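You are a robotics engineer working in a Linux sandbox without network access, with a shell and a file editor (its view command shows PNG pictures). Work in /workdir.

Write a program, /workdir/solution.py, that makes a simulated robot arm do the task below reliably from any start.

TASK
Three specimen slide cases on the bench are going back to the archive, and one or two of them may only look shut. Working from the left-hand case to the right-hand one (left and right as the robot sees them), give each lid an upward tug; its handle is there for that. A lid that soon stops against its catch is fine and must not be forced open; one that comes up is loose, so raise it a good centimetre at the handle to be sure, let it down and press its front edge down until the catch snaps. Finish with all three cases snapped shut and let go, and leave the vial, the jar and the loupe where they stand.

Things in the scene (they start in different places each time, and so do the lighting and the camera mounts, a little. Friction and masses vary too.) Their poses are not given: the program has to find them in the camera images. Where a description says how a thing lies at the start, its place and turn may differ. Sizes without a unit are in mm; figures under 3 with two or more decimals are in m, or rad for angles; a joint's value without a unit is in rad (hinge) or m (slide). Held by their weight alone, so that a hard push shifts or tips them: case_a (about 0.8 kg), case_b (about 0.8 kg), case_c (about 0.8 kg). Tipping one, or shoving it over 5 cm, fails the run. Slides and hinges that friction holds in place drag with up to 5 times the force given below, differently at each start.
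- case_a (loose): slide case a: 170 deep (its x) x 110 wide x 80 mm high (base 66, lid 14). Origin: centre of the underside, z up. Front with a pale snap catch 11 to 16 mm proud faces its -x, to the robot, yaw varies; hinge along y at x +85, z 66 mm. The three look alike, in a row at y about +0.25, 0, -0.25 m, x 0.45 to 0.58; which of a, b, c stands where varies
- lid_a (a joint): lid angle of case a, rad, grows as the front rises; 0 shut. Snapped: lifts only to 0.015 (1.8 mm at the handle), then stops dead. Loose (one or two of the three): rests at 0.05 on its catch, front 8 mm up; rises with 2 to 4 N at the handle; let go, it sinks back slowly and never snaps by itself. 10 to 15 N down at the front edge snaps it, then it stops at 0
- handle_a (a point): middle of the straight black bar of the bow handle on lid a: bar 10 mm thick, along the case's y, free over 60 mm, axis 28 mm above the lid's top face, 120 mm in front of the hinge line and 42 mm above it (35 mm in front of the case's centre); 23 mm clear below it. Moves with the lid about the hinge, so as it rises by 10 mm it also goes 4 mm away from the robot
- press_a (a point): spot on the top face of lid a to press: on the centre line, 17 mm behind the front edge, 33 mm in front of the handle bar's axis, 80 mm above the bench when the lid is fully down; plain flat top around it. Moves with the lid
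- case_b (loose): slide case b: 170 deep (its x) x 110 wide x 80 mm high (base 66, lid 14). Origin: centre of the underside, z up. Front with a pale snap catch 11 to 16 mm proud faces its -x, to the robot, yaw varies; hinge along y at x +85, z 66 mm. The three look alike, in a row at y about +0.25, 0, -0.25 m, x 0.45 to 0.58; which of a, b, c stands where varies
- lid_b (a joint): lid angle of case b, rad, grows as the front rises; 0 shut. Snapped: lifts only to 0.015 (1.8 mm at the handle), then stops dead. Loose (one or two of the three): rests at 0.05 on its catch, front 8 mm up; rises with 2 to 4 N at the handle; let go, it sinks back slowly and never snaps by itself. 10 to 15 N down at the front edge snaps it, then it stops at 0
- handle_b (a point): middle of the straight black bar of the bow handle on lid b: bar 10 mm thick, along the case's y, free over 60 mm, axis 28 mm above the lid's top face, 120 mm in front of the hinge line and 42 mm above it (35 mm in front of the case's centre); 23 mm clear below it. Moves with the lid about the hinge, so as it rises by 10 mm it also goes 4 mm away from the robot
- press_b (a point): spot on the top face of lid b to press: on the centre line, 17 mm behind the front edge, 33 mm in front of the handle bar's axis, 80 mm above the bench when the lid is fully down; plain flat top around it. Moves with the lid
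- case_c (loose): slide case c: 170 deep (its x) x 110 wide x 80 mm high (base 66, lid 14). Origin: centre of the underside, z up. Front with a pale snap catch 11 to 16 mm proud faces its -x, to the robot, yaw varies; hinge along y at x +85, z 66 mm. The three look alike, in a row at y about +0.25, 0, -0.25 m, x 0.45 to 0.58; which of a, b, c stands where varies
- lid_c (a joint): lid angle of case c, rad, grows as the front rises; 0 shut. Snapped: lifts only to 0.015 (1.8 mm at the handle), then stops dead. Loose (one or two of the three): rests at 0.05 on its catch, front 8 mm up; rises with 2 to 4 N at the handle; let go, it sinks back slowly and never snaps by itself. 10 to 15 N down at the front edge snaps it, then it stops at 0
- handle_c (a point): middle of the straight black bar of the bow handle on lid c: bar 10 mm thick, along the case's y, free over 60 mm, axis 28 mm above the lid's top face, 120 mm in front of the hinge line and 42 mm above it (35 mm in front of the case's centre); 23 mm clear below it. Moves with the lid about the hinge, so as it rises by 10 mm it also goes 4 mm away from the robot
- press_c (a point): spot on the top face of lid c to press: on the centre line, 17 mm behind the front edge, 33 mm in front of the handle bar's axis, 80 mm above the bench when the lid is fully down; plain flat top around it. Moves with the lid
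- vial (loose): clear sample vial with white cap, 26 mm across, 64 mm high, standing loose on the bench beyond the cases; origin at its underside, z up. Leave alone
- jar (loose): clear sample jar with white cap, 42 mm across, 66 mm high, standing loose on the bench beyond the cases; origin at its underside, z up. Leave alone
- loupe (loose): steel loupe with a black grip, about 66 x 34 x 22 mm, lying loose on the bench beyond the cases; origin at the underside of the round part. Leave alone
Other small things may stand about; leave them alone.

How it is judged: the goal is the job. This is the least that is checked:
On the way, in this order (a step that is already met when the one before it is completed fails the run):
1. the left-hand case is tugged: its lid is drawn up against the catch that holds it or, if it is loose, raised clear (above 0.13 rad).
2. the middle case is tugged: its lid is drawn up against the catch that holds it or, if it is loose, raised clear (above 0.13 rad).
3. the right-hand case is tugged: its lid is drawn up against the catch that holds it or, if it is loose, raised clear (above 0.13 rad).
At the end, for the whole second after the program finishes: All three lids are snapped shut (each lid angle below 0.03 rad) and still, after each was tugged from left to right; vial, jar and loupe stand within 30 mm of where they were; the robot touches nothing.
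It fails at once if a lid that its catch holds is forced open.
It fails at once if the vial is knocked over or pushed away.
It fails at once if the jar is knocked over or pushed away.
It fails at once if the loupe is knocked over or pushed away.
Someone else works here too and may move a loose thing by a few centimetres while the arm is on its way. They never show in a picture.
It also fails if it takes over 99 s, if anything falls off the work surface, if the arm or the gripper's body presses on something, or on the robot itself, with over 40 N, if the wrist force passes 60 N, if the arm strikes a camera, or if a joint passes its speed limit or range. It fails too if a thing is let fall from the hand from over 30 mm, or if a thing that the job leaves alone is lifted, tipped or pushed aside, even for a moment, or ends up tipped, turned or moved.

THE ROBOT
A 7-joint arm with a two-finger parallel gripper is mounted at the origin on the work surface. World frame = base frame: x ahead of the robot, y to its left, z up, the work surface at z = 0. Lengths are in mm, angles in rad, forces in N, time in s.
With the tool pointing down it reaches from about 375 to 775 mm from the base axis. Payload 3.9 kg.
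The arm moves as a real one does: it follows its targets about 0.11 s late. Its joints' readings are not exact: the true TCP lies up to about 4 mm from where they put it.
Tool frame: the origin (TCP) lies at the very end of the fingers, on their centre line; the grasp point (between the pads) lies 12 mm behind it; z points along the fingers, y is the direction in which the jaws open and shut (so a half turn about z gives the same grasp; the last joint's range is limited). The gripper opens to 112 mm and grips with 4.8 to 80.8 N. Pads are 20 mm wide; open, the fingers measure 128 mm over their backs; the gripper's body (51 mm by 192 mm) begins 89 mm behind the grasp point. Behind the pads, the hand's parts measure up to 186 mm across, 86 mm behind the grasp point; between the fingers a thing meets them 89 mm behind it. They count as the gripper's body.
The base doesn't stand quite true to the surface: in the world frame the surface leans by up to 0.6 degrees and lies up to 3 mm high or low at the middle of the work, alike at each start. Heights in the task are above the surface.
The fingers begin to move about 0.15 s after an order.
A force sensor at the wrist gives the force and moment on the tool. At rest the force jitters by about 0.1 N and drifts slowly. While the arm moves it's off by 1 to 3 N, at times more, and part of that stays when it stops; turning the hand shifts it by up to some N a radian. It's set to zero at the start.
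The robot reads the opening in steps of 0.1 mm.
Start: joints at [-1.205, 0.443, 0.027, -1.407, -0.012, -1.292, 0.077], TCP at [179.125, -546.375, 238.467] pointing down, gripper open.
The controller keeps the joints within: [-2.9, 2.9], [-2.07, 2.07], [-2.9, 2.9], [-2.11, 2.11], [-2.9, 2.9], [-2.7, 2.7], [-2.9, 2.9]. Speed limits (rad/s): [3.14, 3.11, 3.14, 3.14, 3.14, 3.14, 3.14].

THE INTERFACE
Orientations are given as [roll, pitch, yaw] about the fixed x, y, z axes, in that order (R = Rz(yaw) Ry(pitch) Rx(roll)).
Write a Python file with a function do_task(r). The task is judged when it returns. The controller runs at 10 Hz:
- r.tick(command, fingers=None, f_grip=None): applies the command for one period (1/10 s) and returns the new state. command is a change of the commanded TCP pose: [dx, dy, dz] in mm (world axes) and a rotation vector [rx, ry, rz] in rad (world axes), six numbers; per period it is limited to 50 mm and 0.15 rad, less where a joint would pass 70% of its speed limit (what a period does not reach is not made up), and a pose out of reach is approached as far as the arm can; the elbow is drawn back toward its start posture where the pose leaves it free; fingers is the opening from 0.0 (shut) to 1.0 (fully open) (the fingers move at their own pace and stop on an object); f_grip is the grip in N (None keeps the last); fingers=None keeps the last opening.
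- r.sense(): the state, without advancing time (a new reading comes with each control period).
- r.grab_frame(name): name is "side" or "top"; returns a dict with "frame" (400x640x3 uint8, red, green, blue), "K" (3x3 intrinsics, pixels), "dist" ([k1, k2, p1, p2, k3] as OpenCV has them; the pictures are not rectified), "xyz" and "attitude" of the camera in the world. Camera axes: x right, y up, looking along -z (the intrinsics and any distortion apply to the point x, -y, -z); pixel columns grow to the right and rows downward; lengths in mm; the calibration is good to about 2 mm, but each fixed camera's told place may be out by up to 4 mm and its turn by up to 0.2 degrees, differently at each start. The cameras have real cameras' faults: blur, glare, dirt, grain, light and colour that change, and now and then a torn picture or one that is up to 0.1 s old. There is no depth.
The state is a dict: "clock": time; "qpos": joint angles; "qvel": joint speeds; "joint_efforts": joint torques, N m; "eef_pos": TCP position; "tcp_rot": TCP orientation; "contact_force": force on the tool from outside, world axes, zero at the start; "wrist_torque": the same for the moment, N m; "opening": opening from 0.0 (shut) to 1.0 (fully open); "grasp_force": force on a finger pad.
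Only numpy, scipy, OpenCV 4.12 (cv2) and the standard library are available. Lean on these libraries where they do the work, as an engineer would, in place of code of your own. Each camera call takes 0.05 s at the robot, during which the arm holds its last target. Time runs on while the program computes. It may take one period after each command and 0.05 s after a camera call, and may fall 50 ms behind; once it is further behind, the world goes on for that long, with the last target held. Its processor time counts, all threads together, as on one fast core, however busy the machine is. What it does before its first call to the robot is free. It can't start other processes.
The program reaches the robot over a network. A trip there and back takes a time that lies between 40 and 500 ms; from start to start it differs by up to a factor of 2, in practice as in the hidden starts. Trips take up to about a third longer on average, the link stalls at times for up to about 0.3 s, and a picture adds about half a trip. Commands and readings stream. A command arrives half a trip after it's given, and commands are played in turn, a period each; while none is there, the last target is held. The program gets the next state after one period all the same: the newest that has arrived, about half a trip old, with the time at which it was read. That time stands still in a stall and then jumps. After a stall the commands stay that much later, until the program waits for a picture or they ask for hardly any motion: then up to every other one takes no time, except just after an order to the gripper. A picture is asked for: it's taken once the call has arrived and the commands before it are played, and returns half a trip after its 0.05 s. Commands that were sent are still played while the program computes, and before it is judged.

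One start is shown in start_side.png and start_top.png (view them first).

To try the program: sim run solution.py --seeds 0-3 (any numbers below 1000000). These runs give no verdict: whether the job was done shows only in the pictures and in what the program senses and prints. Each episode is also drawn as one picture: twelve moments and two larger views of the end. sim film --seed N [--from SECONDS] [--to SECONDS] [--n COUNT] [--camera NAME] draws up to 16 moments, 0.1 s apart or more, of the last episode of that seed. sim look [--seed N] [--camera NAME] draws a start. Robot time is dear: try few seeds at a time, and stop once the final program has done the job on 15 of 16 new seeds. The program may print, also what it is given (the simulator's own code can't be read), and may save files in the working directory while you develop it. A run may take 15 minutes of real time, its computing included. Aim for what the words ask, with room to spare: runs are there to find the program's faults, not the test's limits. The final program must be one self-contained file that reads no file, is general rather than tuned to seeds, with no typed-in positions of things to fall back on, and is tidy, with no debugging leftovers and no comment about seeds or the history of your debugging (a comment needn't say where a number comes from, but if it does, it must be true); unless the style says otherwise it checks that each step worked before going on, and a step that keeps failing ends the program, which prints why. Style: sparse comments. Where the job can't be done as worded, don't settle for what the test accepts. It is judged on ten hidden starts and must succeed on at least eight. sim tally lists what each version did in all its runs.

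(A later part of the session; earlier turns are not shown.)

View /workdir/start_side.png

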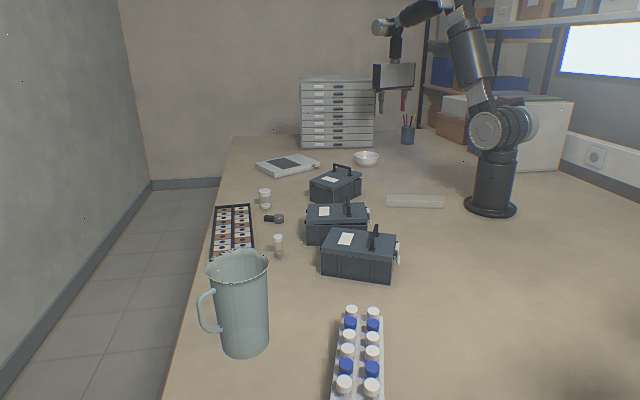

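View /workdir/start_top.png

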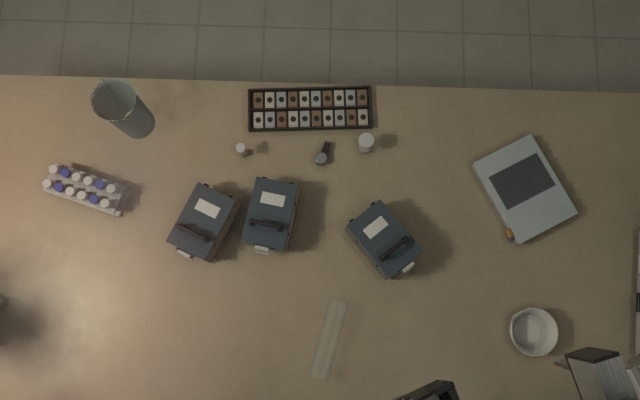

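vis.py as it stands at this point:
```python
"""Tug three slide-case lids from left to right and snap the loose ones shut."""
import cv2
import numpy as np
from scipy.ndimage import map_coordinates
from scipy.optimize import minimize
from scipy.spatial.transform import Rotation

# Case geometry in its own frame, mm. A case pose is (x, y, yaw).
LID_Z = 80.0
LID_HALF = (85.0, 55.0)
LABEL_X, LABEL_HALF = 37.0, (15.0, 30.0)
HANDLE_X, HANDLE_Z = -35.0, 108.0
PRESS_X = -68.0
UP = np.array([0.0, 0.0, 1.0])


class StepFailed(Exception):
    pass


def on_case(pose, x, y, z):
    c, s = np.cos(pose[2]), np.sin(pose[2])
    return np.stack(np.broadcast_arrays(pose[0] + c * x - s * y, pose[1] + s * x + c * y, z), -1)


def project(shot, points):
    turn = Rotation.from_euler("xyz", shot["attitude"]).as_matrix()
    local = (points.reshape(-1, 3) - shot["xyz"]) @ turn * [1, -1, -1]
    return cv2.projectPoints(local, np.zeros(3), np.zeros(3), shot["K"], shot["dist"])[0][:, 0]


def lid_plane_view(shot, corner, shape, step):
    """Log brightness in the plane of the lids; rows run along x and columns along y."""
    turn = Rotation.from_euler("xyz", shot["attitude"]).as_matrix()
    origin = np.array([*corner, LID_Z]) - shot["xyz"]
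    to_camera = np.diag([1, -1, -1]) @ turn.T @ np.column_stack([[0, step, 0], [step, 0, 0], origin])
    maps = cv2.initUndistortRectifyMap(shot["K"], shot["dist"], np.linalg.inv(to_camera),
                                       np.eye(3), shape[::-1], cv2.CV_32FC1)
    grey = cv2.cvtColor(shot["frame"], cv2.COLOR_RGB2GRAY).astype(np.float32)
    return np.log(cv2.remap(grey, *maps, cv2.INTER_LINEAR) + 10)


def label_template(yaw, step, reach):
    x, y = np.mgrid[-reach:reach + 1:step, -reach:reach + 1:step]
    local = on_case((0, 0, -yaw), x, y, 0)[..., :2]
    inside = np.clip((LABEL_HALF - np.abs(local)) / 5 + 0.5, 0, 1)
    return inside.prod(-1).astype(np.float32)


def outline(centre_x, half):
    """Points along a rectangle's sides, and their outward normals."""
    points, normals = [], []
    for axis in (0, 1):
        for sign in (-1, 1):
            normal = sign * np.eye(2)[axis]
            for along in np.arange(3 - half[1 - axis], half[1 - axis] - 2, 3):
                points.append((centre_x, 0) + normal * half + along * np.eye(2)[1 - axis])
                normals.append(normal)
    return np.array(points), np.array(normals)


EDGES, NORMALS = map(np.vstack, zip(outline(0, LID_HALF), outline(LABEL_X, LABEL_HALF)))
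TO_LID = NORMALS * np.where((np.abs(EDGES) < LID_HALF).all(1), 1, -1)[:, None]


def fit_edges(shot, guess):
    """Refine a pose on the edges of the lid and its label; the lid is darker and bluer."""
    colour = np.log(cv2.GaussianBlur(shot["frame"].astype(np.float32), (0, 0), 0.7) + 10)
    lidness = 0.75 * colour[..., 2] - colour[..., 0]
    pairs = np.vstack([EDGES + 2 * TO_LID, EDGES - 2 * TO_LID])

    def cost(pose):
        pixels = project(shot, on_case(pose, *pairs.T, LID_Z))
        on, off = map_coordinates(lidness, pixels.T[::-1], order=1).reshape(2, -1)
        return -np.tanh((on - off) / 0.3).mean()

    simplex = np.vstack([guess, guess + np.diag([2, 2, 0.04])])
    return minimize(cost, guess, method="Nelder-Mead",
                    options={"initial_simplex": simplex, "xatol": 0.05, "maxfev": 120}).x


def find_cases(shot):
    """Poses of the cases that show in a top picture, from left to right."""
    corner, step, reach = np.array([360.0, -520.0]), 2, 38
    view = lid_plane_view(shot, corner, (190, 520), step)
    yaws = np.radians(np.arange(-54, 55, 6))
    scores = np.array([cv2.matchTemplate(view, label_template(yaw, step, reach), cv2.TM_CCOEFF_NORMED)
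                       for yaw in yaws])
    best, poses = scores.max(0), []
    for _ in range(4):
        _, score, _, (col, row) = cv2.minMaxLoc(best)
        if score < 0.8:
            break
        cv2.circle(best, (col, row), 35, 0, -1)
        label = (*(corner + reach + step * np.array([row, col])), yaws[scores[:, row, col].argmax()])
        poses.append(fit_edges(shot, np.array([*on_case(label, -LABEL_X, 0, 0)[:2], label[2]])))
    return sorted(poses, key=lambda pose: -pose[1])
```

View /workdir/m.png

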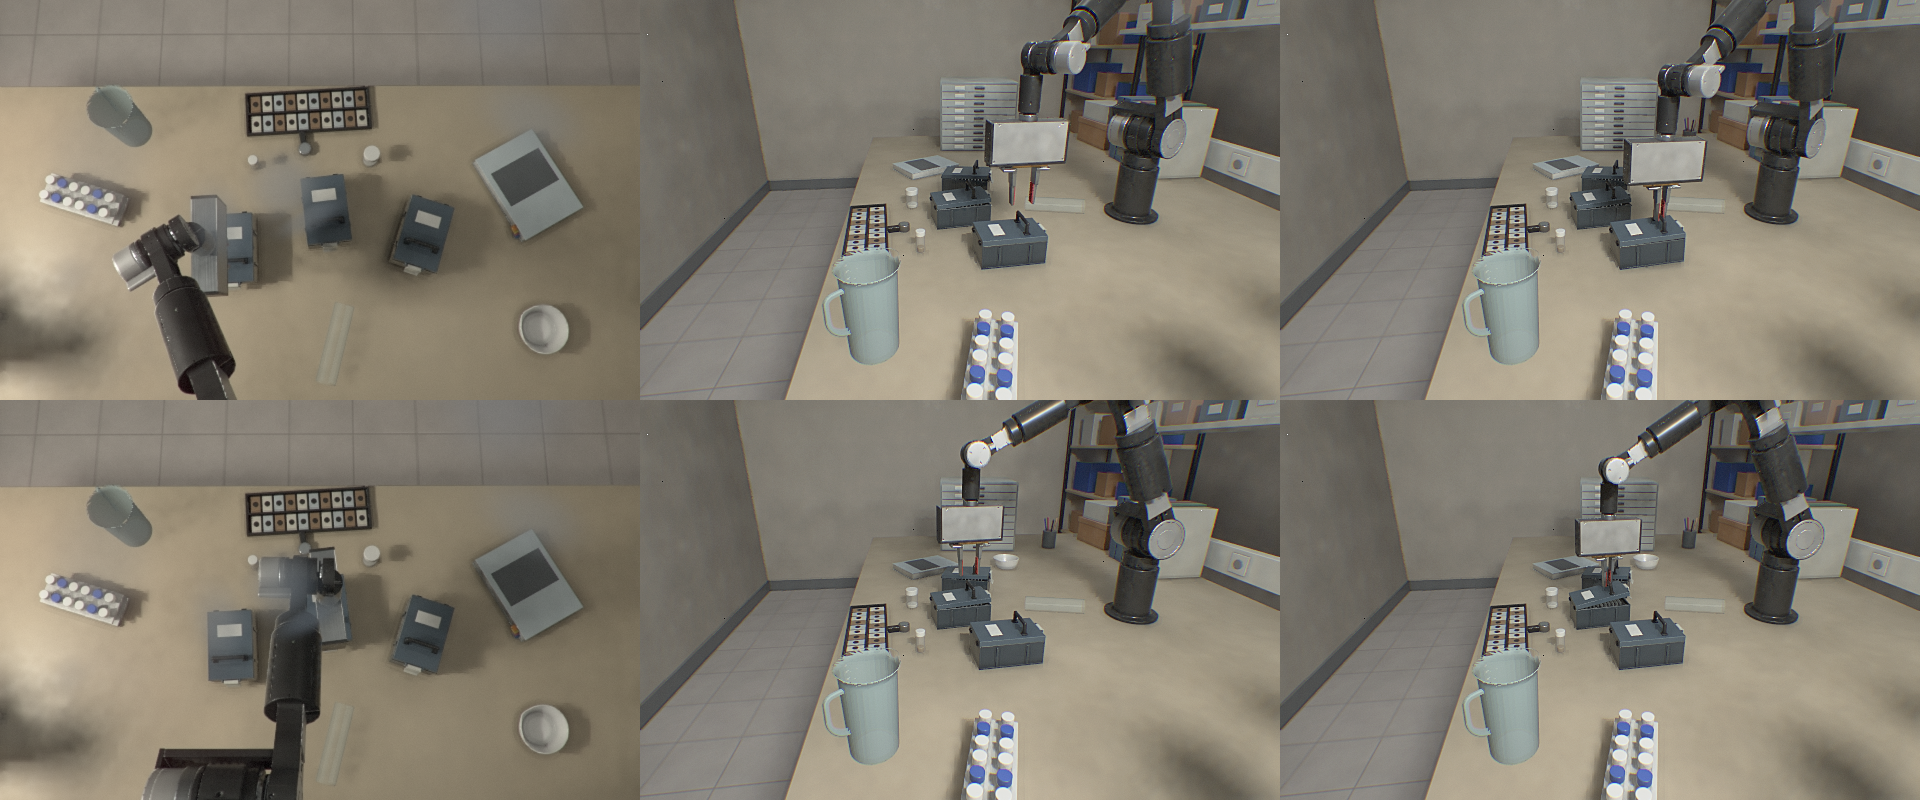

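```bash
cd /workdir; python3 - <<'E'
s=open('vis.py').read()
s=s.replace('''PRESS_X = -68.0
''','''HINGE_X, HINGE_Z = 85.0, 66.0
PRESS_X = -68.0

HOVER_Z = 142.0
GRIP_Z = HANDLE_Z - 10
JAW_SPAN, JAW_OPEN = 112.0, 56.0
GRIP_FORCE = 10.0
CATCH_PULL = 4.7  # N: more than a loose lid needs, less than it takes to lift the case's front
CATCH_PLAY = 4.5  # mm: a snapped lid has stopped well before this
CLEAR_RISE = 15.0
SNAP_DROP = 5.5
WRIST_TURN = 2.5
''').replace("for _ in range(4):\n        _, score","for _ in range(3):\n        _, score")
s+='''

def side_label(shot, pose):
    """Where a side picture puts the label of the case near this pose, or None."""
    step, reach, search = 1, 36, 50
    corner = on_case(pose, LABEL_X, 0, 0)[:2] - reach - search
    view = lid_plane_view(shot, corner, (2 * (reach + search) + 1,) * 2, step)
    scores = cv2.matchTemplate(view, label_template(pose[2], step, reach), cv2.TM_CCOEFF_NORMED)
    _, score, _, (col, row) = cv2.minMaxLoc(scores)
    return corner + reach + (row, col) if score > 0.6 else None


class Case:
    def __init__(self, name, pose, side_shot):
        self.name = name
        self.place(pose, side_shot)

    def place(self, pose, side_shot):
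        """Take a top-camera pose, averaged with the side camera across its line of sight."""
        self.pose = pose.copy()
        self.mark = side_label(side_shot, pose)
        if self.mark is not None:
            sight = self.mark - side_shot["xyz"][:2]
            across = np.array([-sight[1], sight[0]]) / np.linalg.norm(sight)
            gap = (self.mark - on_case(pose, LABEL_X, 0, 0)[:2]) @ across
            if abs(gap) < 18:
                self.pose[:2] += across * gap / 2


class Arm:
    """Keeps track of the commanded pose; the tool always points down."""

    def __init__(self, robot):
        self.robot = robot
        self.state = robot.sense()
        self.adopt_reading()

    @property
    def pos(self):
        return np.array(self.state["eef_pos"])

    @property
    def force(self):
        return self.state["contact_force"][2]

    @property
    def gap(self):
        return self.state["opening"] * JAW_SPAN

    def adopt_reading(self):
        self.target, self.yaw = self.pos, self.state["tcp_rot"][2]

    def tick(self, shift=(0, 0, 0), turn=0.0, jaws=None):
        self.target, self.yaw = self.target + shift, self.yaw + turn
        fingers = None if jaws is None else jaws / JAW_SPAN
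        grip = None if jaws is None else GRIP_FORCE
        self.state = self.robot.tick([*shift, 0, 0, turn], fingers=fingers, f_grip=grip)

    def hold(self, periods):
        """Stand still; returns the median upward force meanwhile."""
        forces = []
        for _ in range(periods):
            self.tick()
            forces.append(self.force)
        return np.median(forces)

    def glide(self, goal, pace, yaw=None, jaws=None):
        """Send a smooth straight move at about `pace` mm per period."""
        shift, turn = goal - self.target, 0.0 if yaw is None else yaw - self.yaw
        periods = 3 + int(max(np.linalg.norm(shift) / pace, abs(turn) / 0.08))
        for share in np.diff(-np.cos(np.linspace(0, np.pi, periods + 1)) / 2):
            self.tick(shift * share, turn * share, jaws)
            jaws = None

    def settle(self, within=2.5):
        for _ in range(20):
            self.tick()
            if np.linalg.norm(self.pos - self.target) < within:
                return True
        return False

    def move(self, goal, pace, yaw=None, jaws=None):
        for _ in range(3):
            self.glide(goal, pace, yaw, jaws)
            if self.settle():
                return
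            self.adopt_reading()
        raise StepFailed(f"the arm cannot reach {np.round(goal)}")

    def creep(self, shift, lead):
        """Step on unless the target is `lead` mm ahead in height: this bounds force despite lag."""
        room = lead - (self.target[2] - self.pos[2]) * np.sign(shift[2])
        self.tick(shift * np.clip(room / abs(shift[2]), 0, 1))

    def wait_for(self, condition):
        for _ in range(25):
            if condition():
                return True
            self.tick()
        return False


def steady_poses(robot):
    """Case poses on which two top pictures agree, and a side picture taken between them."""
    first = find_cases(robot.grab_frame("top"))
    side_shot = robot.grab_frame("side")
    second = find_cases(robot.grab_frame("top"))
    poses = [(a + b) / 2 for a in first for b in second if (np.abs(a - b) < (3, 3, 0.05)).all()]
    return poses, side_shot


def survey(robot):
    for _ in range(5):
        poses, side_shot = steady_poses(robot)
        if len(poses) == 3:
            return [Case(name, pose, side_shot) for name, pose in zip(("left", "middle", "right"), poses)]
    raise StepFailed("the top camera does not show three cases")


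def find_again(arm, case):
    print(f"{case.name} case: may have moved, looking again")
    arm.move(np.array([450, -np.copysign(240, case.pose[1]), HOVER_Z + 30]), 28)
    for _ in range(4):
        poses, side_shot = steady_poses(arm.robot)
        distances = [np.linalg.norm(pose[:2] - case.pose[:2]) for pose in poses]
        if poses and min(distances) < 90:
            case.place(poses[np.argmin(distances)], side_shot)
            return
    raise StepFailed(f"lost sight of the {case.name} case")


def stayed_put(robot, case):
    for _ in range(2):
        mark = side_label(robot.grab_frame("side"), case.pose)
        if mark is not None and (np.abs(mark - case.mark) < (6, 12)).all():
            return True
    return False


def hover(arm, case, x, jaws):
    """Bring the hand over a spot on the case's centre line, following the case if it was moved."""
    for attempt in range(4):
        if attempt or case.mark is None:
            find_again(arm, case)
        goal = on_case(case.pose, x, 0, HOVER_Z)
        bearing = np.arctan2(goal[1], goal[0])
        yaws = [yaw for yaw in case.pose[2] + np.array([-0.5, 0.5]) * np.pi
                if abs(bearing - yaw) < WRIST_TURN]
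        arm.move(goal, 24, min(yaws, key=lambda yaw: abs(yaw - arm.yaw)), jaws)
        if case.mark is None or stayed_put(arm.robot, case):
            return
    raise StepFailed(f"the {case.name} case keeps moving")


def withdraw(arm):
    arm.move(np.array([*arm.target[:2], HOVER_Z]), 10)


def holds_bar(arm):
    return 7 < arm.gap < 13 and arm.state["grasp_force"] > GRIP_FORCE / 2


def grip_handle(arm, case):
    """Returns the force reading of the empty hand, or None if the bar was missed."""
    zero = arm.force
    arm.glide(on_case(case.pose, HANDLE_X, 0, HANDLE_Z + 14), 6)
    for _ in range(60):
        left = arm.target[2] - GRIP_Z
        if left < 0.01 or arm.force - zero > 6:
            break
        beside_bar = arm.pos[2] < HANDLE_Z + 2
        arm.creep(-UP * min(left, 1.5), 12 if beside_bar else 5)
    if arm.force - zero > 6 or not arm.settle(1.5):
        return None
    forces = []
    for jaws in np.linspace(JAW_OPEN, 0, 9)[1:]:
        arm.tick(jaws=jaws)
        forces.append(arm.force)
    if not arm.wait_for(lambda: holds_bar(arm)):
        return None
    arm.hold(2)
    return np.median(forces[:5]) if holds_bar(arm) else None


def let_go(arm):
    arm.tick(jaws=JAW_OPEN)
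    if not arm.wait_for(lambda: arm.gap > JAW_OPEN / 2):
        raise StepFailed("the gripper does not open")
    withdraw(arm)


def pull_lid(arm, case, zero):
    """Draw the handle up its arc. Returns "snapped", "loose" or, if unsure, None."""
    start = arm.pos[2]
    backward = np.array([np.cos(case.pose[2]), np.sin(case.pose[2]), 0])
    for _ in range(100):
        rise = arm.pos[2] - start
        if not holds_bar(arm):
            return None
        if rise >= CLEAR_RISE:
            return "loose" if zero - arm.force > 0.7 else None
        feeling = rise < CATCH_PLAY
        if zero - arm.force > (CATCH_PULL if feeling else 2 * CATCH_PULL):
            arm.hold(3)
            if zero - arm.hold(3) > CATCH_PULL:
                return "snapped" if feeling else None
        slope = (HANDLE_Z - HINGE_Z + 3 + rise) / (HINGE_X - HANDLE_X - rise / 2)
        pace, lead = (0.22, 2.0) if feeling else (0.7, 5.0)
        arm.creep(pace * (UP + slope * backward), lead)
    return None


def tug(arm, case):
    """Tug the lid, let it down and let go. Returns whether its catch held."""
    for _ in range(3):
        hover(arm, case, HANDLE_X, JAW_OPEN)
        zero, verdict = grip_handle(arm, case), None
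        if zero is not None:
            rest = arm.target
            verdict = pull_lid(arm, case, zero)
            arm.glide(rest, 1.3)
            arm.settle(1.5)
        let_go(arm)
        if verdict:
            case.mark = side_label(arm.robot.grab_frame("side"), case.pose)
            print(f"{case.name} case: lid is {verdict}")
            return verdict == "snapped"
        case.mark = None
    raise StepFailed(f"could not tug the lid of the {case.name} case")


def press(arm, case):
    """Press the front edge down. Returns whether it dropped past the catch onto its stop."""
    hover(arm, case, PRESS_X, 0)
    if not arm.wait_for(lambda: arm.gap < 3):
        raise StepFailed("the gripper does not shut")
    arm.move(on_case(case.pose, PRESS_X, 0, LID_Z + 17), 7)
    zero = arm.hold(2)
    touch, snapped, lead = None, False, 3.0
    for _ in range(90):
        push = arm.force - zero
        if touch is None and push > 3:
            touch = arm.pos[2]
        dropped = touch is not None and touch - arm.pos[2] > SNAP_DROP
        snapped = dropped and push > 10
        if snapped or push > 42 or arm.pos[2] < LID_Z - 12:
            break
        if push < 8:
            lead = 3.0 if touch is None else 2.5
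        elif push < 34:
            lead += 0.08
        arm.creep(-UP * 0.6, lead)
    if snapped:
        arm.hold(3)
    withdraw(arm)
    return snapped


def secure(arm, case):
    for _ in range(3):
        if tug(arm, case):
            return
        if press(arm, case):
            print(f"{case.name} case: pressed shut")
            return
    raise StepFailed(f"the lid of the {case.name} case does not snap shut")


def do_task(r):
    cv2.setNumThreads(1)
    arm = Arm(r)
    try:
        cases = survey(r)
        arm.glide(np.array([450.0, -200.0, 210.0]), 28)  # swing wide of the robot's own base
        for case in cases:
            secure(arm, case)
        print("all three cases are snapped shut")
    except StepFailed as reason:
        print(f"stopped: {reason}")
'''
open('solution.py','w').write(s)
E
cat > wrap.txt <<'E'

import pickle,sys
_do=do_task;_sl=side_label
EV=[]
def side_label(shot,pose):
    m=_sl(shot,pose);EV.append(None if m is None else np.round(m).tolist());return m
class W:
    def __init__(s,r):s.r=r;s.L=[];s.F=[];s.p=np.array(r.sense()['eef_pos'])
    def sense(s):return s.r.sense()
    def grab_frame(s,n):
        f=s.r.grab_frame(n);s.F.append((n,s.r.sense()['clock'],f));return f
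    def tick(s,c,**k):
        st=s.r.tick(c,**k);s.p=s.p+c[:3];f=sys._getframe(2);n=[]
        while f.f_code.co_name!='do_task':n.append(f.f_code.co_name);f=f.f_back
        s.L.append(('/'.join(n[::-1][1:]),s.p,st));return st
def do_task(r):
    w=W(r);_do(w);print(EV)
    w.grab_frame('side');w.grab_frame('top')
    import itertools
    for k,g in itertools.groupby(w.L,lambda l:'pull' if 'pull_lid' in l[0] else 'press' if l[0]=='press/creep' else ''):
        g=list(g);z=np.array([l[2]['eef_pos'][2] for l in g]);f=np.array([l[2]['contact_force'][2] for l in g])
        if k=='pull':print('pull t%.0f rise %.1f'%(g[0][2]['clock'],z[-1]-z[0]),'F early',np.round(-f[z-z[0]<4.5][::2],1).tolist(),'max %.1f'%-f.min())
        if k=='press' and (f>4).any():
            z0=z[f>4][0];print('press touch %.1f end %.1f snapF %.0f n %d'%(z0,z[-1],f[z>z0-4].max(),len(z)))
    q=np.array([l[2]['qpos'] for l in w.L]);print('qmax',np.abs(q).max(0).round(2))
    n='d/r_%d.pkl'%int(abs(w.F[0][2]['xyz'][0])*1000);print(n);pickle.dump((w.L,w.F),open(n,'wb'))
E
cat > t4.py <<'E'
from solution import *
import pickle,glob
for p in sorted(glob.glob('d/p_*')):
    F=pickle.load(open(p,'rb'))
    print(p,[(np.round(side_label(F[1][1],q)-on_case(q,37,0,0)[:2]).tolist(),np.round(Case('',q,F[1][1]).pose-q,1)[0].item()) for q in find_cases(F[0][1])])
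E
python3 t4.py; cat solution.py wrap.txt > dev.py; sim run dev.py --seeds 1-2
```

```text
d/p_312866.pkl [([2.0, -10.0], 2.1), ([1.0, -18.0], 1.9), ([3.0, -9.0], 2.1)]
d/p_313480.pkl [([2.0, -3.0], 1.3), ([4.0, -3.0], 2.1), ([6.0, 5.0], 2.6)]
d/p_321846.pkl [([-3.0, -9.0], -0.3), ([0.0, -4.0], 0.4), ([0.0, -8.0], 0.8)]
d/p_322518.pkl [([-3.0, -4.0], -1.0), ([-2.0, -1.0], -0.9), ([2.0, 11.0], 0.0)]
d/p_328069.pkl [([-6.0, -3.0], -2.4), ([-7.0, -8.0], -3.0), ([-5.0, -5.0], -2.1)]
d/p_335771.pkl [([-5.0, -6.0], -1.7), ([-6.0, -17.0], -2.0), ([-6.0, -21.0], -2.1)]
d/p_349889.pkl [([-3.0, -7.0], -0.5), ([-3.0, -3.0], -1.1), ([-4.0, -15.0], -1.4)]
seed 1: ran (56.5 s, 0.16 s of it while the program computed)
  peaks (forces smoothed over 0.04 s; joint_speed as a share of its limit): {'wrist_N': 26.78, 'joint_speed': 0.39}
  printed:
    left case: lid is snapped
    middle case: lid is loose
    middle case: pressed shut
    right case: lid is snapped
    all three cases are snapped shut
    [[572.0, 354.0], [590.0, 88.0], [555.0, -297.0], [572.0, 354.0], [572.0, 354.0], [590.0, 89.0], [592.0, 89.0], [592.0, 89.0], [555.0, -297.0], [552.0, -297.0]]
    pull t11 rise 2.5 F early [1.9, 2.1, 2.1, 2.1, 2.6, 5.0, 6.4, 6.4, 6.5] max 6.5
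    pull t23 rise 15.4 F early [-0.2, 1.4, 1.6, 2.0, 2.6, 2.6, 2.8, 2.9, 3.1, 2.9, 3.1, 2.8, 3.0] max 3.5
    press touch 88.9 end 80.9 snapF 26 n 58
    pull t49 rise 1.9 F early [1.8, 2.1, 1.5, 1.8, 3.6, 5.8, 5.9, 5.9] max 5.9
    qmax [1.21 0.67 0.23 1.82 0.13 1.29 2.58]
    d/r_312866.pkl
seed 2: ran (79.35 s, 0.28 s of it while the program computed)
  peaks (forces smoothed over 0.04 s; joint_speed as a share of its limit): {'wrist_N': 28.8, 'joint_speed': 0.29}; upsets: ['case_a was moved 19 mm at 5.7 s']
  printed:
    left case: may have moved, looking again
    left case: lid is loose
    left case: pressed shut
    middle case: lid is loose
    middle case: pressed shut
    right case: lid is snapped
    all three cases are snapped shut
    [[588.0, 357.0], [532.0, 34.0], [497.0, -310.0], [605.0, 348.0], [605.0, 348.0], [605.0, 348.0], [605.0, 348.0], [610.0, 346.0], [610.0, 346.0], [532.0, 35.0], [537.0, 36.0], [537.0, 36.0], [497.0, -310.0], [503.0, -310.0]]
    pull t21 rise 14.8 F early [2.1, 2.1, 2.1, 2.4, 2.8, 2.8, 2.8, 2.7, 2.8, 2.3, 2.6, 2.8, 2.5, 2.6] max 3.4
    press touch 89.4 end 81.6 snapF 25 n 78
    pull t49 rise 15.6 F early [-1.3, -0.9, -0.5, 1.6, 1.7, 1.8, 1.9, 1.9, 2.1, 2.1, 2.2, 2.7] max 3.1
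    press touch 88.3 end 80.4 snapF 30 n 46
    pull t73 rise 1.4 F early [2.1, 2.2, 2.0, 5.5, 6.2, 6.3, 6.3] max 6.4
    qmax [1.21 0.71 0.48 2.01 0.28 1.29 1.99]
    d/r_322518.pkl
seed 1 drawn, picture: /workdir/pics/film_10_1.png
seed 2 drawn, picture: /workdir/pics/film_10_2.png
2 run
```

View /workdir/pics/film_10_2.png

```bash
cd /workdir; cat > t5.py <<'E'
import pickle,sys,itertools,numpy as np
np.set_printoptions(precision=1,suppress=True,floatmode='fixed')
L,F=pickle.load(open(sys.argv[1],'rb'))
if len(sys.argv)==2:
  for k,g in itertools.groupby(L,lambda l:l[0]):
    g=list(g);print('%.1f'%g[0][2]['clock'],k,len(g))
else:
  for t,p,s in L:
    if float(sys.argv[2])<s['clock']<float(sys.argv[3]):print(t,'%.2f %.1f'%(s['clock'],p[2]),s['eef_pos']-p,s['contact_force'],'%.1f %.1f'%(s['opening']*112,s['grasp_force']))
E
python3 t5.py d/r_322518.pkl; python3 t5.py d/r_322518.pkl 31 42
```

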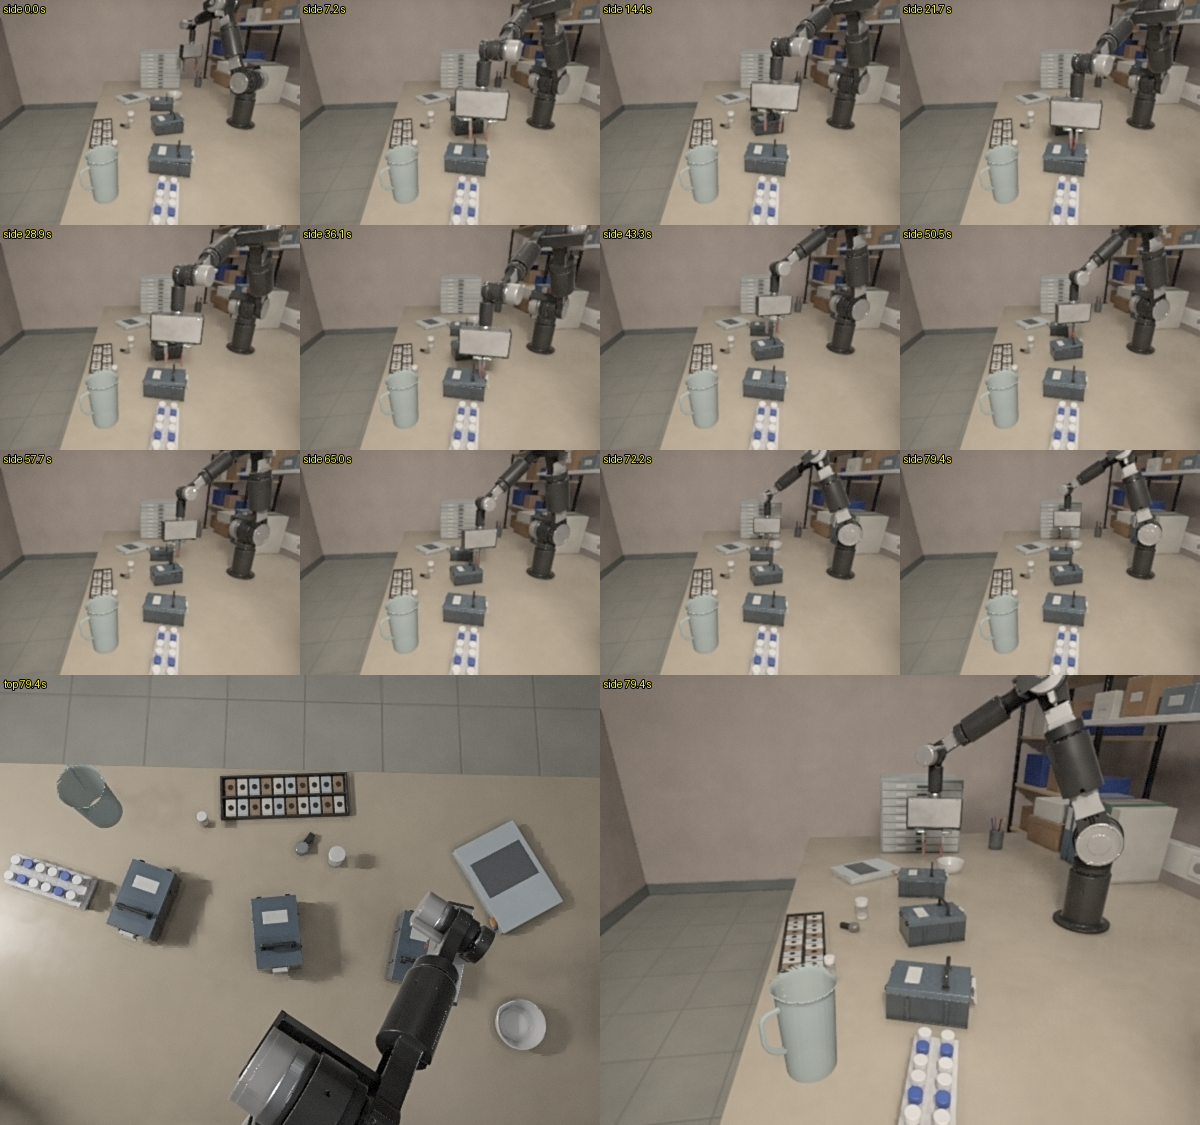

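```text
1.2  18
3.0 tug/hover/move/glide 34
6.4 tug/hover/move/settle 4
7.7 tug/hover/find_again/move/glide 25
10.2 tug/hover/find_again/move/settle 4
11.9 tug/hover/move/glide 28
14.7 tug/hover/move/settle 4
15.5 tug/grip_handle/glide 6
16.1 tug/grip_handle/creep 27
18.8 tug/grip_handle/settle 4
19.2 tug/grip_handle 8
20.0 tug/grip_handle/wait_for 4
20.4 tug/grip_handle/hold 2
20.6 tug/pull_lid/creep 42
24.8 tug/glide 17
26.5 tug/settle 2
26.7 tug/let_go 1
26.8 tug/let_go/wait_for 6
27.4 tug/let_go/withdraw/move/glide 7
28.1 tug/let_go/withdraw/move/settle 3
28.9 press/hover/move/glide 4
29.3 press/hover/move/settle 4
30.1 press/wait_for 1
30.2 press/move/glide 9
31.1 press/move/settle 4
31.5 press/hold 2
31.7 press/creep 78
39.5 press/hold 3
39.8 press/withdraw/move/glide 9
40.7 press/withdraw/move/settle 3
41.0 tug/hover/move/glide 18
42.8 tug/hover/move/settle 4
43.7 tug/grip_handle/glide 6
44.3 tug/grip_handle/creep 27
47.0 tug/grip_handle/settle 3
47.2 tug/grip_handle 8
48.0 tug/grip_handle/wait_for 3
48.4 tug/grip_handle/hold 2
48.6 tug/pull_lid/creep 42
52.7 tug/glide 18
54.5 tug/settle 2
54.8 tug/let_go 1
54.9 tug/let_go/wait_for 5
55.4 tug/let_go/withdraw/move/glide 7
56.0 tug/let_go/withdraw/move/settle 4
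56.9 press/hover/move/glide 4
57.2 press/hover/move/settle 3
58.0 press/wait_for 1
58.0 press/move/glide 9
59.0 press/move/settle 3
59.3 press/hold 2
59.5 press/creep 46
64.1 press/hold 3
64.4 press/withdraw/move/glide 9
65.3 press/withdraw/move/settle 3
65.6 tug/hover/move/glide 16
67.2 tug/hover/move/settle 5
68.1 tug/grip_handle/glide 6
68.7 tug/grip_handle/creep 25
71.2 tug/grip_handle/settle 3
71.5 tug/grip_handle 8
72.3 tug/grip_handle/wait_for 3
72.6 tug/grip_handle/hold 2
72.8 tug/pull_lid/creep 7
73.5 tug/pull_lid/hold 6
74.1 tug/glide 4
74.5 tug/settle 7
75.2 tug/let_go 1
75.3 tug/let_go/wait_for 6
75.9 tug/let_go/withdraw/move/glide 7
76.6 tug/let_go/withdraw/move/settle 3
press/move/glide 31.02 97.0 [-0.4 -0.7 18.5] [-3.0  2.1 -0.2] 0.5 0.0
press/move/settle 31.12 97.0 [ 0.4 -0.1 16.5] [-2.3  2.3  0.7] 0.5 0.0
press/move/settle 31.20 97.0 [ 0.3 -0.1 11.5] [-2.1  2.2 -0.0] 0.5 0.0
press/move/settle 31.33 97.0 [-0.1 -0.6  3.6] [-2.3  1.9  0.0] 0.5 0.0
press/move/settle 31.43 97.0 [-0.1 -0.6  1.0] [-2.6  2.4  0.1] 0.5 0.0
press/hold 31.53 97.0 [-0.2 -0.3  0.4] [-2.6  2.6  0.1] 0.5 0.0
press/hold 31.62 97.0 [-0.1 -0.3  0.4] [-2.5  2.6 -0.1] 0.5 0.0
press/creep 31.73 96.4 [-0.1 -0.4  1.0] [-2.6  2.7  0.0] 0.5 0.0
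press/creep 31.82 95.8 [-0.1 -0.4  1.6] [-2.4  2.6  0.0] 0.5 0.0
press/creep 31.93 95.2 [-0.1 -0.4  2.2] [-2.5  2.7 -0.1] 0.5 0.0
press/creep 32.02 94.6 [-0.0 -0.4  2.8] [-2.9  2.6 -0.1] 0.5 0.0
press/creep 32.12 94.4 [ 0.4 -0.1  3.0] [-2.6  2.5 -0.1] 0.5 0.0
press/creep 32.23 94.4 [ 0.3 -0.2  2.4] [-2.7  2.7  0.1] 0.5 0.0
press/creep 32.30 93.8 [ 0.1 -0.4  2.2] [-2.5  2.8 -0.0] 0.5 0.0
press/creep 32.41 93.2 [-0.1 -0.4  1.9] [-2.7  2.5 -0.0] 0.5 0.0
press/creep 32.48 92.6 [-0.1 -0.3  2.4] [-2.7  2.6  0.0] 0.5 0.0
press/creep 32.62 92.0 [ 0.0 -0.2  2.8] [-2.8  2.4  0.1] 0.5 0.0
press/creep 32.73 91.9 [ 0.0 -0.2  2.4] [-2.9  2.5  0.2] 0.5 0.0
press/creep 32.80 91.3 [-0.0 -0.4  2.5] [-2.8  2.4  0.1] 0.5 0.0
press/creep 32.89 90.8 [-0.1 -0.4  2.4] [-2.9  2.6 -0.1] 0.5 0.0
press/creep 33.00 90.2 [-0.0 -0.4  2.4] [-2.6  2.6  0.1] 0.5 0.0
press/creep 33.12 89.6 [ 0.0 -0.3  2.7] [-2.7  2.6  0.0] 0.5 0.0
press/creep 33.21 89.3 [ 0.1 -0.4  2.6] [-2.6  2.4 -0.2] 0.5 0.0
press/creep 33.27 88.8 [ 0.0 -0.4  2.7] [-2.7  2.4  0.1] 0.5 0.0
press/creep 33.43 88.5 [ 0.1 -0.4  2.0] [-2.6  2.6  0.1] 0.5 0.0
press/creep 33.52 87.9 [ 0.1 -0.5  2.2] [-2.8  2.5  0.1] 0.5 0.0
press/creep 33.62 87.3 [ 0.1 -0.4  2.4] [-2.8  2.5 -0.0] 0.5 0.0
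press/creep 33.73 86.7 [ 0.1 -0.4  2.8] [-3.3  2.0  3.0] 0.5 1.4
press/creep 33.83 86.5 [ 0.1 -0.4  2.9] [-4.5  1.5  6.4] 0.5 3.1
press/creep 33.92 86.5 [ 0.3 -0.2  2.8] [-5.1  1.6  9.2] 0.5 4.6
press/creep 34.02 86.5 [ 0.4 -0.1  2.8] [-5.5  1.6 11.8] 0.5 5.8
press/creep 34.11 86.5 [0.6 0.0 2.7] [-5.5  1.7 13.0] 0.5 6.4
press/creep 34.22 86.5 [0.7 0.1 2.7] [-5.6  1.8 12.9] 0.5 6.4
press/creep 34.32 86.4 [0.7 0.1 2.8] [-5.7  1.8 13.0] 0.5 6.4
press/creep 34.42 86.4 [0.7 0.1 2.9] [-5.9  1.9 13.0] 0.5 6.4
press/creep 34.47 86.3 [0.7 0.1 3.0] [-5.6  1.9 13.0] 0.5 6.4
press/creep 34.62 86.2 [0.7 0.1 3.0] [-5.8  2.0 12.9] 0.5 6.4
press/creep 34.73 86.1 [0.8 0.1 3.2] [-5.6  1.9 13.0] 0.5 6.4
press/creep 34.79 86.0 [0.8 0.1 3.1] [-5.1  2.1 13.0] 0.5 6.6
press/creep 34.93 85.9 [0.7 0.1 3.2] [-4.6  1.5 13.1] 0.5 6.5
press/creep 35.00 85.7 [0.7 0.1 3.4] [-4.8  1.4 13.5] 0.5 6.7
press/creep 35.08 85.6 [0.7 0.1 3.4] [-4.8  1.4 13.6] 0.5 6.8
press/creep 35.22 85.5 [0.7 0.1 3.6] [-4.8  1.2 14.2] 0.5 7.1
press/creep 35.30 85.5 [0.8 0.1 3.6] [-5.2  1.4 14.6] 0.5 7.3
press/creep 35.42 85.4 [0.8 0.1 3.7] [-5.4  1.3 15.2] 0.5 7.6
press/creep 35.49 85.3 [0.7 0.2 3.8] [-5.3  1.2 15.5] 0.5 7.7
press/creep 35.62 85.2 [0.8 0.1 3.8] [-5.4  1.1 15.7] 0.5 7.9
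press/creep 35.71 85.1 [0.8 0.1 3.9] [-5.6  1.1 16.1] 0.5 8.0
press/creep 35.83 85.0 [0.8 0.1 4.0] [-5.7  1.2 16.5] 0.5 8.2
press/creep 35.93 85.0 [0.8 0.1 4.0] [-5.8  1.1 16.8] 0.5 8.4
press/creep 36.02 84.8 [0.8 0.1 4.1] [-5.7  1.4 16.0] 0.5 7.9
press/creep 36.13 84.6 [0.7 0.2 3.9] [-6.1  1.3 19.6] 0.5 9.8
press/creep 36.23 84.2 [0.7 0.2 4.3] [-5.9  1.1 19.4] 0.5 9.7
press/creep 36.33 84.1 [0.7 0.1 4.4] [-5.9  1.2 19.5] 0.5 9.7
press/creep 36.42 84.0 [0.7 0.2 4.5] [-5.8  1.1 19.4] 0.5 9.7
press/creep 36.51 83.9 [0.7 0.2 4.6] [-6.5  0.4 19.7] 0.5 9.9
press/creep 36.63 83.9 [0.7 0.2 4.7] [-6.4  0.3 19.8] 0.5 9.8
press/creep 36.73 83.8 [1.0 0.4 4.7] [-6.5  0.5 20.9] 0.5 10.3
press/creep 36.81 83.7 [0.9 0.5 4.5] [-6.5  0.8 23.3] 0.5 11.5
press/creep 36.91 83.3 [1.0 0.4 4.9] [-6.3  0.4 23.2] 0.5 11.5
press/creep 37.01 83.2 [0.9 0.5 5.0] [-6.3  0.6 23.1] 0.5 11.5
press/creep 37.12 83.1 [1.0 0.4 5.0] [-7.1  1.3 22.9] 0.5 11.4
press/creep 37.22 83.0 [1.0 0.5 5.1] [-7.3  1.3 22.6] 0.5 11.2
press/creep 37.30 82.9 [1.1 0.5 5.2] [-7.4  1.0 25.3] 0.5 12.6
press/creep 37.41 82.8 [1.1 0.6 5.3] [-7.6  1.2 25.4] 0.5 12.6
press/creep 37.52 82.7 [1.2 0.6 5.4] [-7.5  1.3 25.4] 0.5 12.6
press/creep 37.59 82.7 [1.2 0.6 5.4] [-7.5  1.1 25.3] 0.5 12.5
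press/creep 37.59 82.6 [1.2 0.6 5.5] [-7.5  1.1 25.3] 0.5 12.5
press/creep 37.82 82.5 [1.3 0.7 5.6] [-7.4  1.2 25.2] 0.5 12.5
press/creep 37.90 82.4 [1.4 0.7 5.7] [-7.4  1.1 25.3] 0.5 12.4
press/creep 38.00 82.3 [1.4 0.8 5.7] [-7.4  1.3 24.6] 0.5 11.4
press/creep 38.12 82.2 [1.2 0.8 3.6] [-3.4  2.1  1.0] 0.5 0.0
press/creep 38.22 82.2 [-0.1 -0.3  0.9] [-3.0  2.3 -0.3] 0.5 0.0
press/creep 38.31 81.6 [-0.3 -0.4  0.9] [-2.8  2.4 -0.1] 0.5 0.0
press/creep 38.42 81.0 [-0.3 -0.4  1.5] [-2.5  2.5  0.0] 0.5 0.0
press/creep 38.52 80.4 [-0.3 -0.4  2.1] [-2.6  2.5 -0.0] 0.5 0.0
press/creep 38.61 80.0 [-0.2 -0.4  2.5] [-2.6  2.6  0.0] 0.5 0.0
press/creep 38.73 80.0 [ 0.2 -0.1  2.5] [-2.8  2.5  0.0] 0.5 0.0
press/creep 38.83 80.0 [ 0.2 -0.1  1.8] [-2.6  2.6 -0.3] 0.5 0.0
press/creep 38.92 79.4 [ 0.1 -0.0  2.2] [-3.7  2.7  8.6] 0.5 4.3
press/creep 38.99 79.0 [ 0.1 -0.1  2.6] [-3.7  2.6  8.4] 0.5 4.2
press/creep 39.12 79.0 [ 0.1 -0.1  2.6] [-3.7  2.7  8.5] 0.5 4.2
press/creep 39.21 78.9 [ 0.1 -0.0  2.7] [-4.6  2.0  9.1] 0.5 4.5
press/creep 39.28 78.8 [ 0.1 -0.1  2.8] [-5.1  1.8  9.2] 0.5 4.6
press/creep 39.42 78.7 [0.3 0.1 2.9] [-5.1  1.6 12.4] 0.5 6.2
press/hold 39.52 78.7 [0.3 0.1 2.8] [-5.2  1.6 12.4] 0.5 6.2
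press/hold 39.63 78.7 [0.3 0.1 2.9] [-5.1  1.7 12.3] 0.5 6.2
press/hold 39.73 78.7 [0.3 0.1 2.9] [-5.2  1.6 12.5] 0.5 6.2
press/withdraw/move/glide 39.81 80.6 [0.2 0.1 0.9] [-5.2  1.7 12.4] 0.5 6.2
press/withdraw/move/glide 39.93 86.1 [ 0.3  0.1 -4.6] [-5.1  1.7 12.4] 0.5 6.2
press/withdraw/move/glide 40.00 94.5 [  0.3   0.1 -13.0] [-5.1  1.6 12.3] 0.5 6.2
press/withdraw/move/glide 40.08 104.8 [  0.2   0.1 -23.3] [-5.2  1.7 12.4] 0.5 6.2
press/withdraw/move/glide 40.23 115.8 [  0.2   0.1 -34.3] [-2.2  3.6 10.6] 0.5 5.2
press/withdraw/move/glide 40.27 126.2 [  0.0  -0.2 -44.5] [-0.4  4.2  5.2] 0.5 2.8
press/withdraw/move/glide 40.38 134.6 [ -3.2  -2.8 -48.9] [-2.8  2.5 -1.6] 0.5 0.0
press/withdraw/move/glide 40.52 140.1 [ -1.3  -1.8 -36.4] [-3.1  2.9  0.2] 0.5 0.0
press/withdraw/move/glide 40.62 142.0 [ -0.3  -1.4 -25.7] [-1.9  2.6  0.6] 0.5 0.0
press/withdraw/move/settle 40.72 142.0 [ -0.1  -0.8 -14.2] [-2.4  2.6  0.5] 0.5 0.0
press/withdraw/move/settle 40.82 142.0 [-0.7  0.6 -5.9] [-2.7  2.9  0.5] 0.5 0.0
press/withdraw/move/settle 40.91 142.0 [-0.8  0.9 -1.3] [-2.3  3.0  0.1] 0.5 0.0
tug/hover/move/glide 40.98 142.0 [-0.2  3.3  0.4] [-2.5  2.7  0.2] 0.5 0.0
tug/hover/move/glide 41.07 142.0 [ 1.0 10.9  0.6] [-2.5  2.4 -0.3] 0.5 0.0
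tug/hover/move/glide 41.22 142.0 [ 2.8 23.7  0.6] [-2.6  2.4 -0.1] 0.5 0.0
tug/hover/move/glide 41.33 142.0 [ 5.5 41.1  0.9] [-2.4  2.9 -0.3] 0.5 0.0
tug/hover/move/glide 41.42 142.0 [ 7.9 59.5  1.9] [-2.6  2.7 -0.5] 5.5 0.0
tug/hover/move/glide 41.53 142.0 [ 9.0 75.2  1.1] [-1.9  1.7  0.0] 18.1 0.0
tug/hover/move/glide 41.63 142.0 [ 9.7 89.9  0.8] [-1.6  2.6 -0.7] 30.4 0.0
tug/hover/move/glide 41.73 142.0 [ 11.5 102.6   1.0] [-3.4  3.4  0.5] 41.9 0.0
tug/hover/move/glide 41.83 142.0 [ 12.8 110.7   1.2] [-3.3  2.5 -1.3] 53.2 0.0
tug/hover/move/glide 41.92 142.0 [ 13.7 115.6   1.3] [-2.3  3.6 -0.0] 55.7 0.0
tug/hover/move/glide 41.98 142.0 [ 15.5 129.2   1.4] [-2.6  2.9  0.3] 56.0 0.0
```

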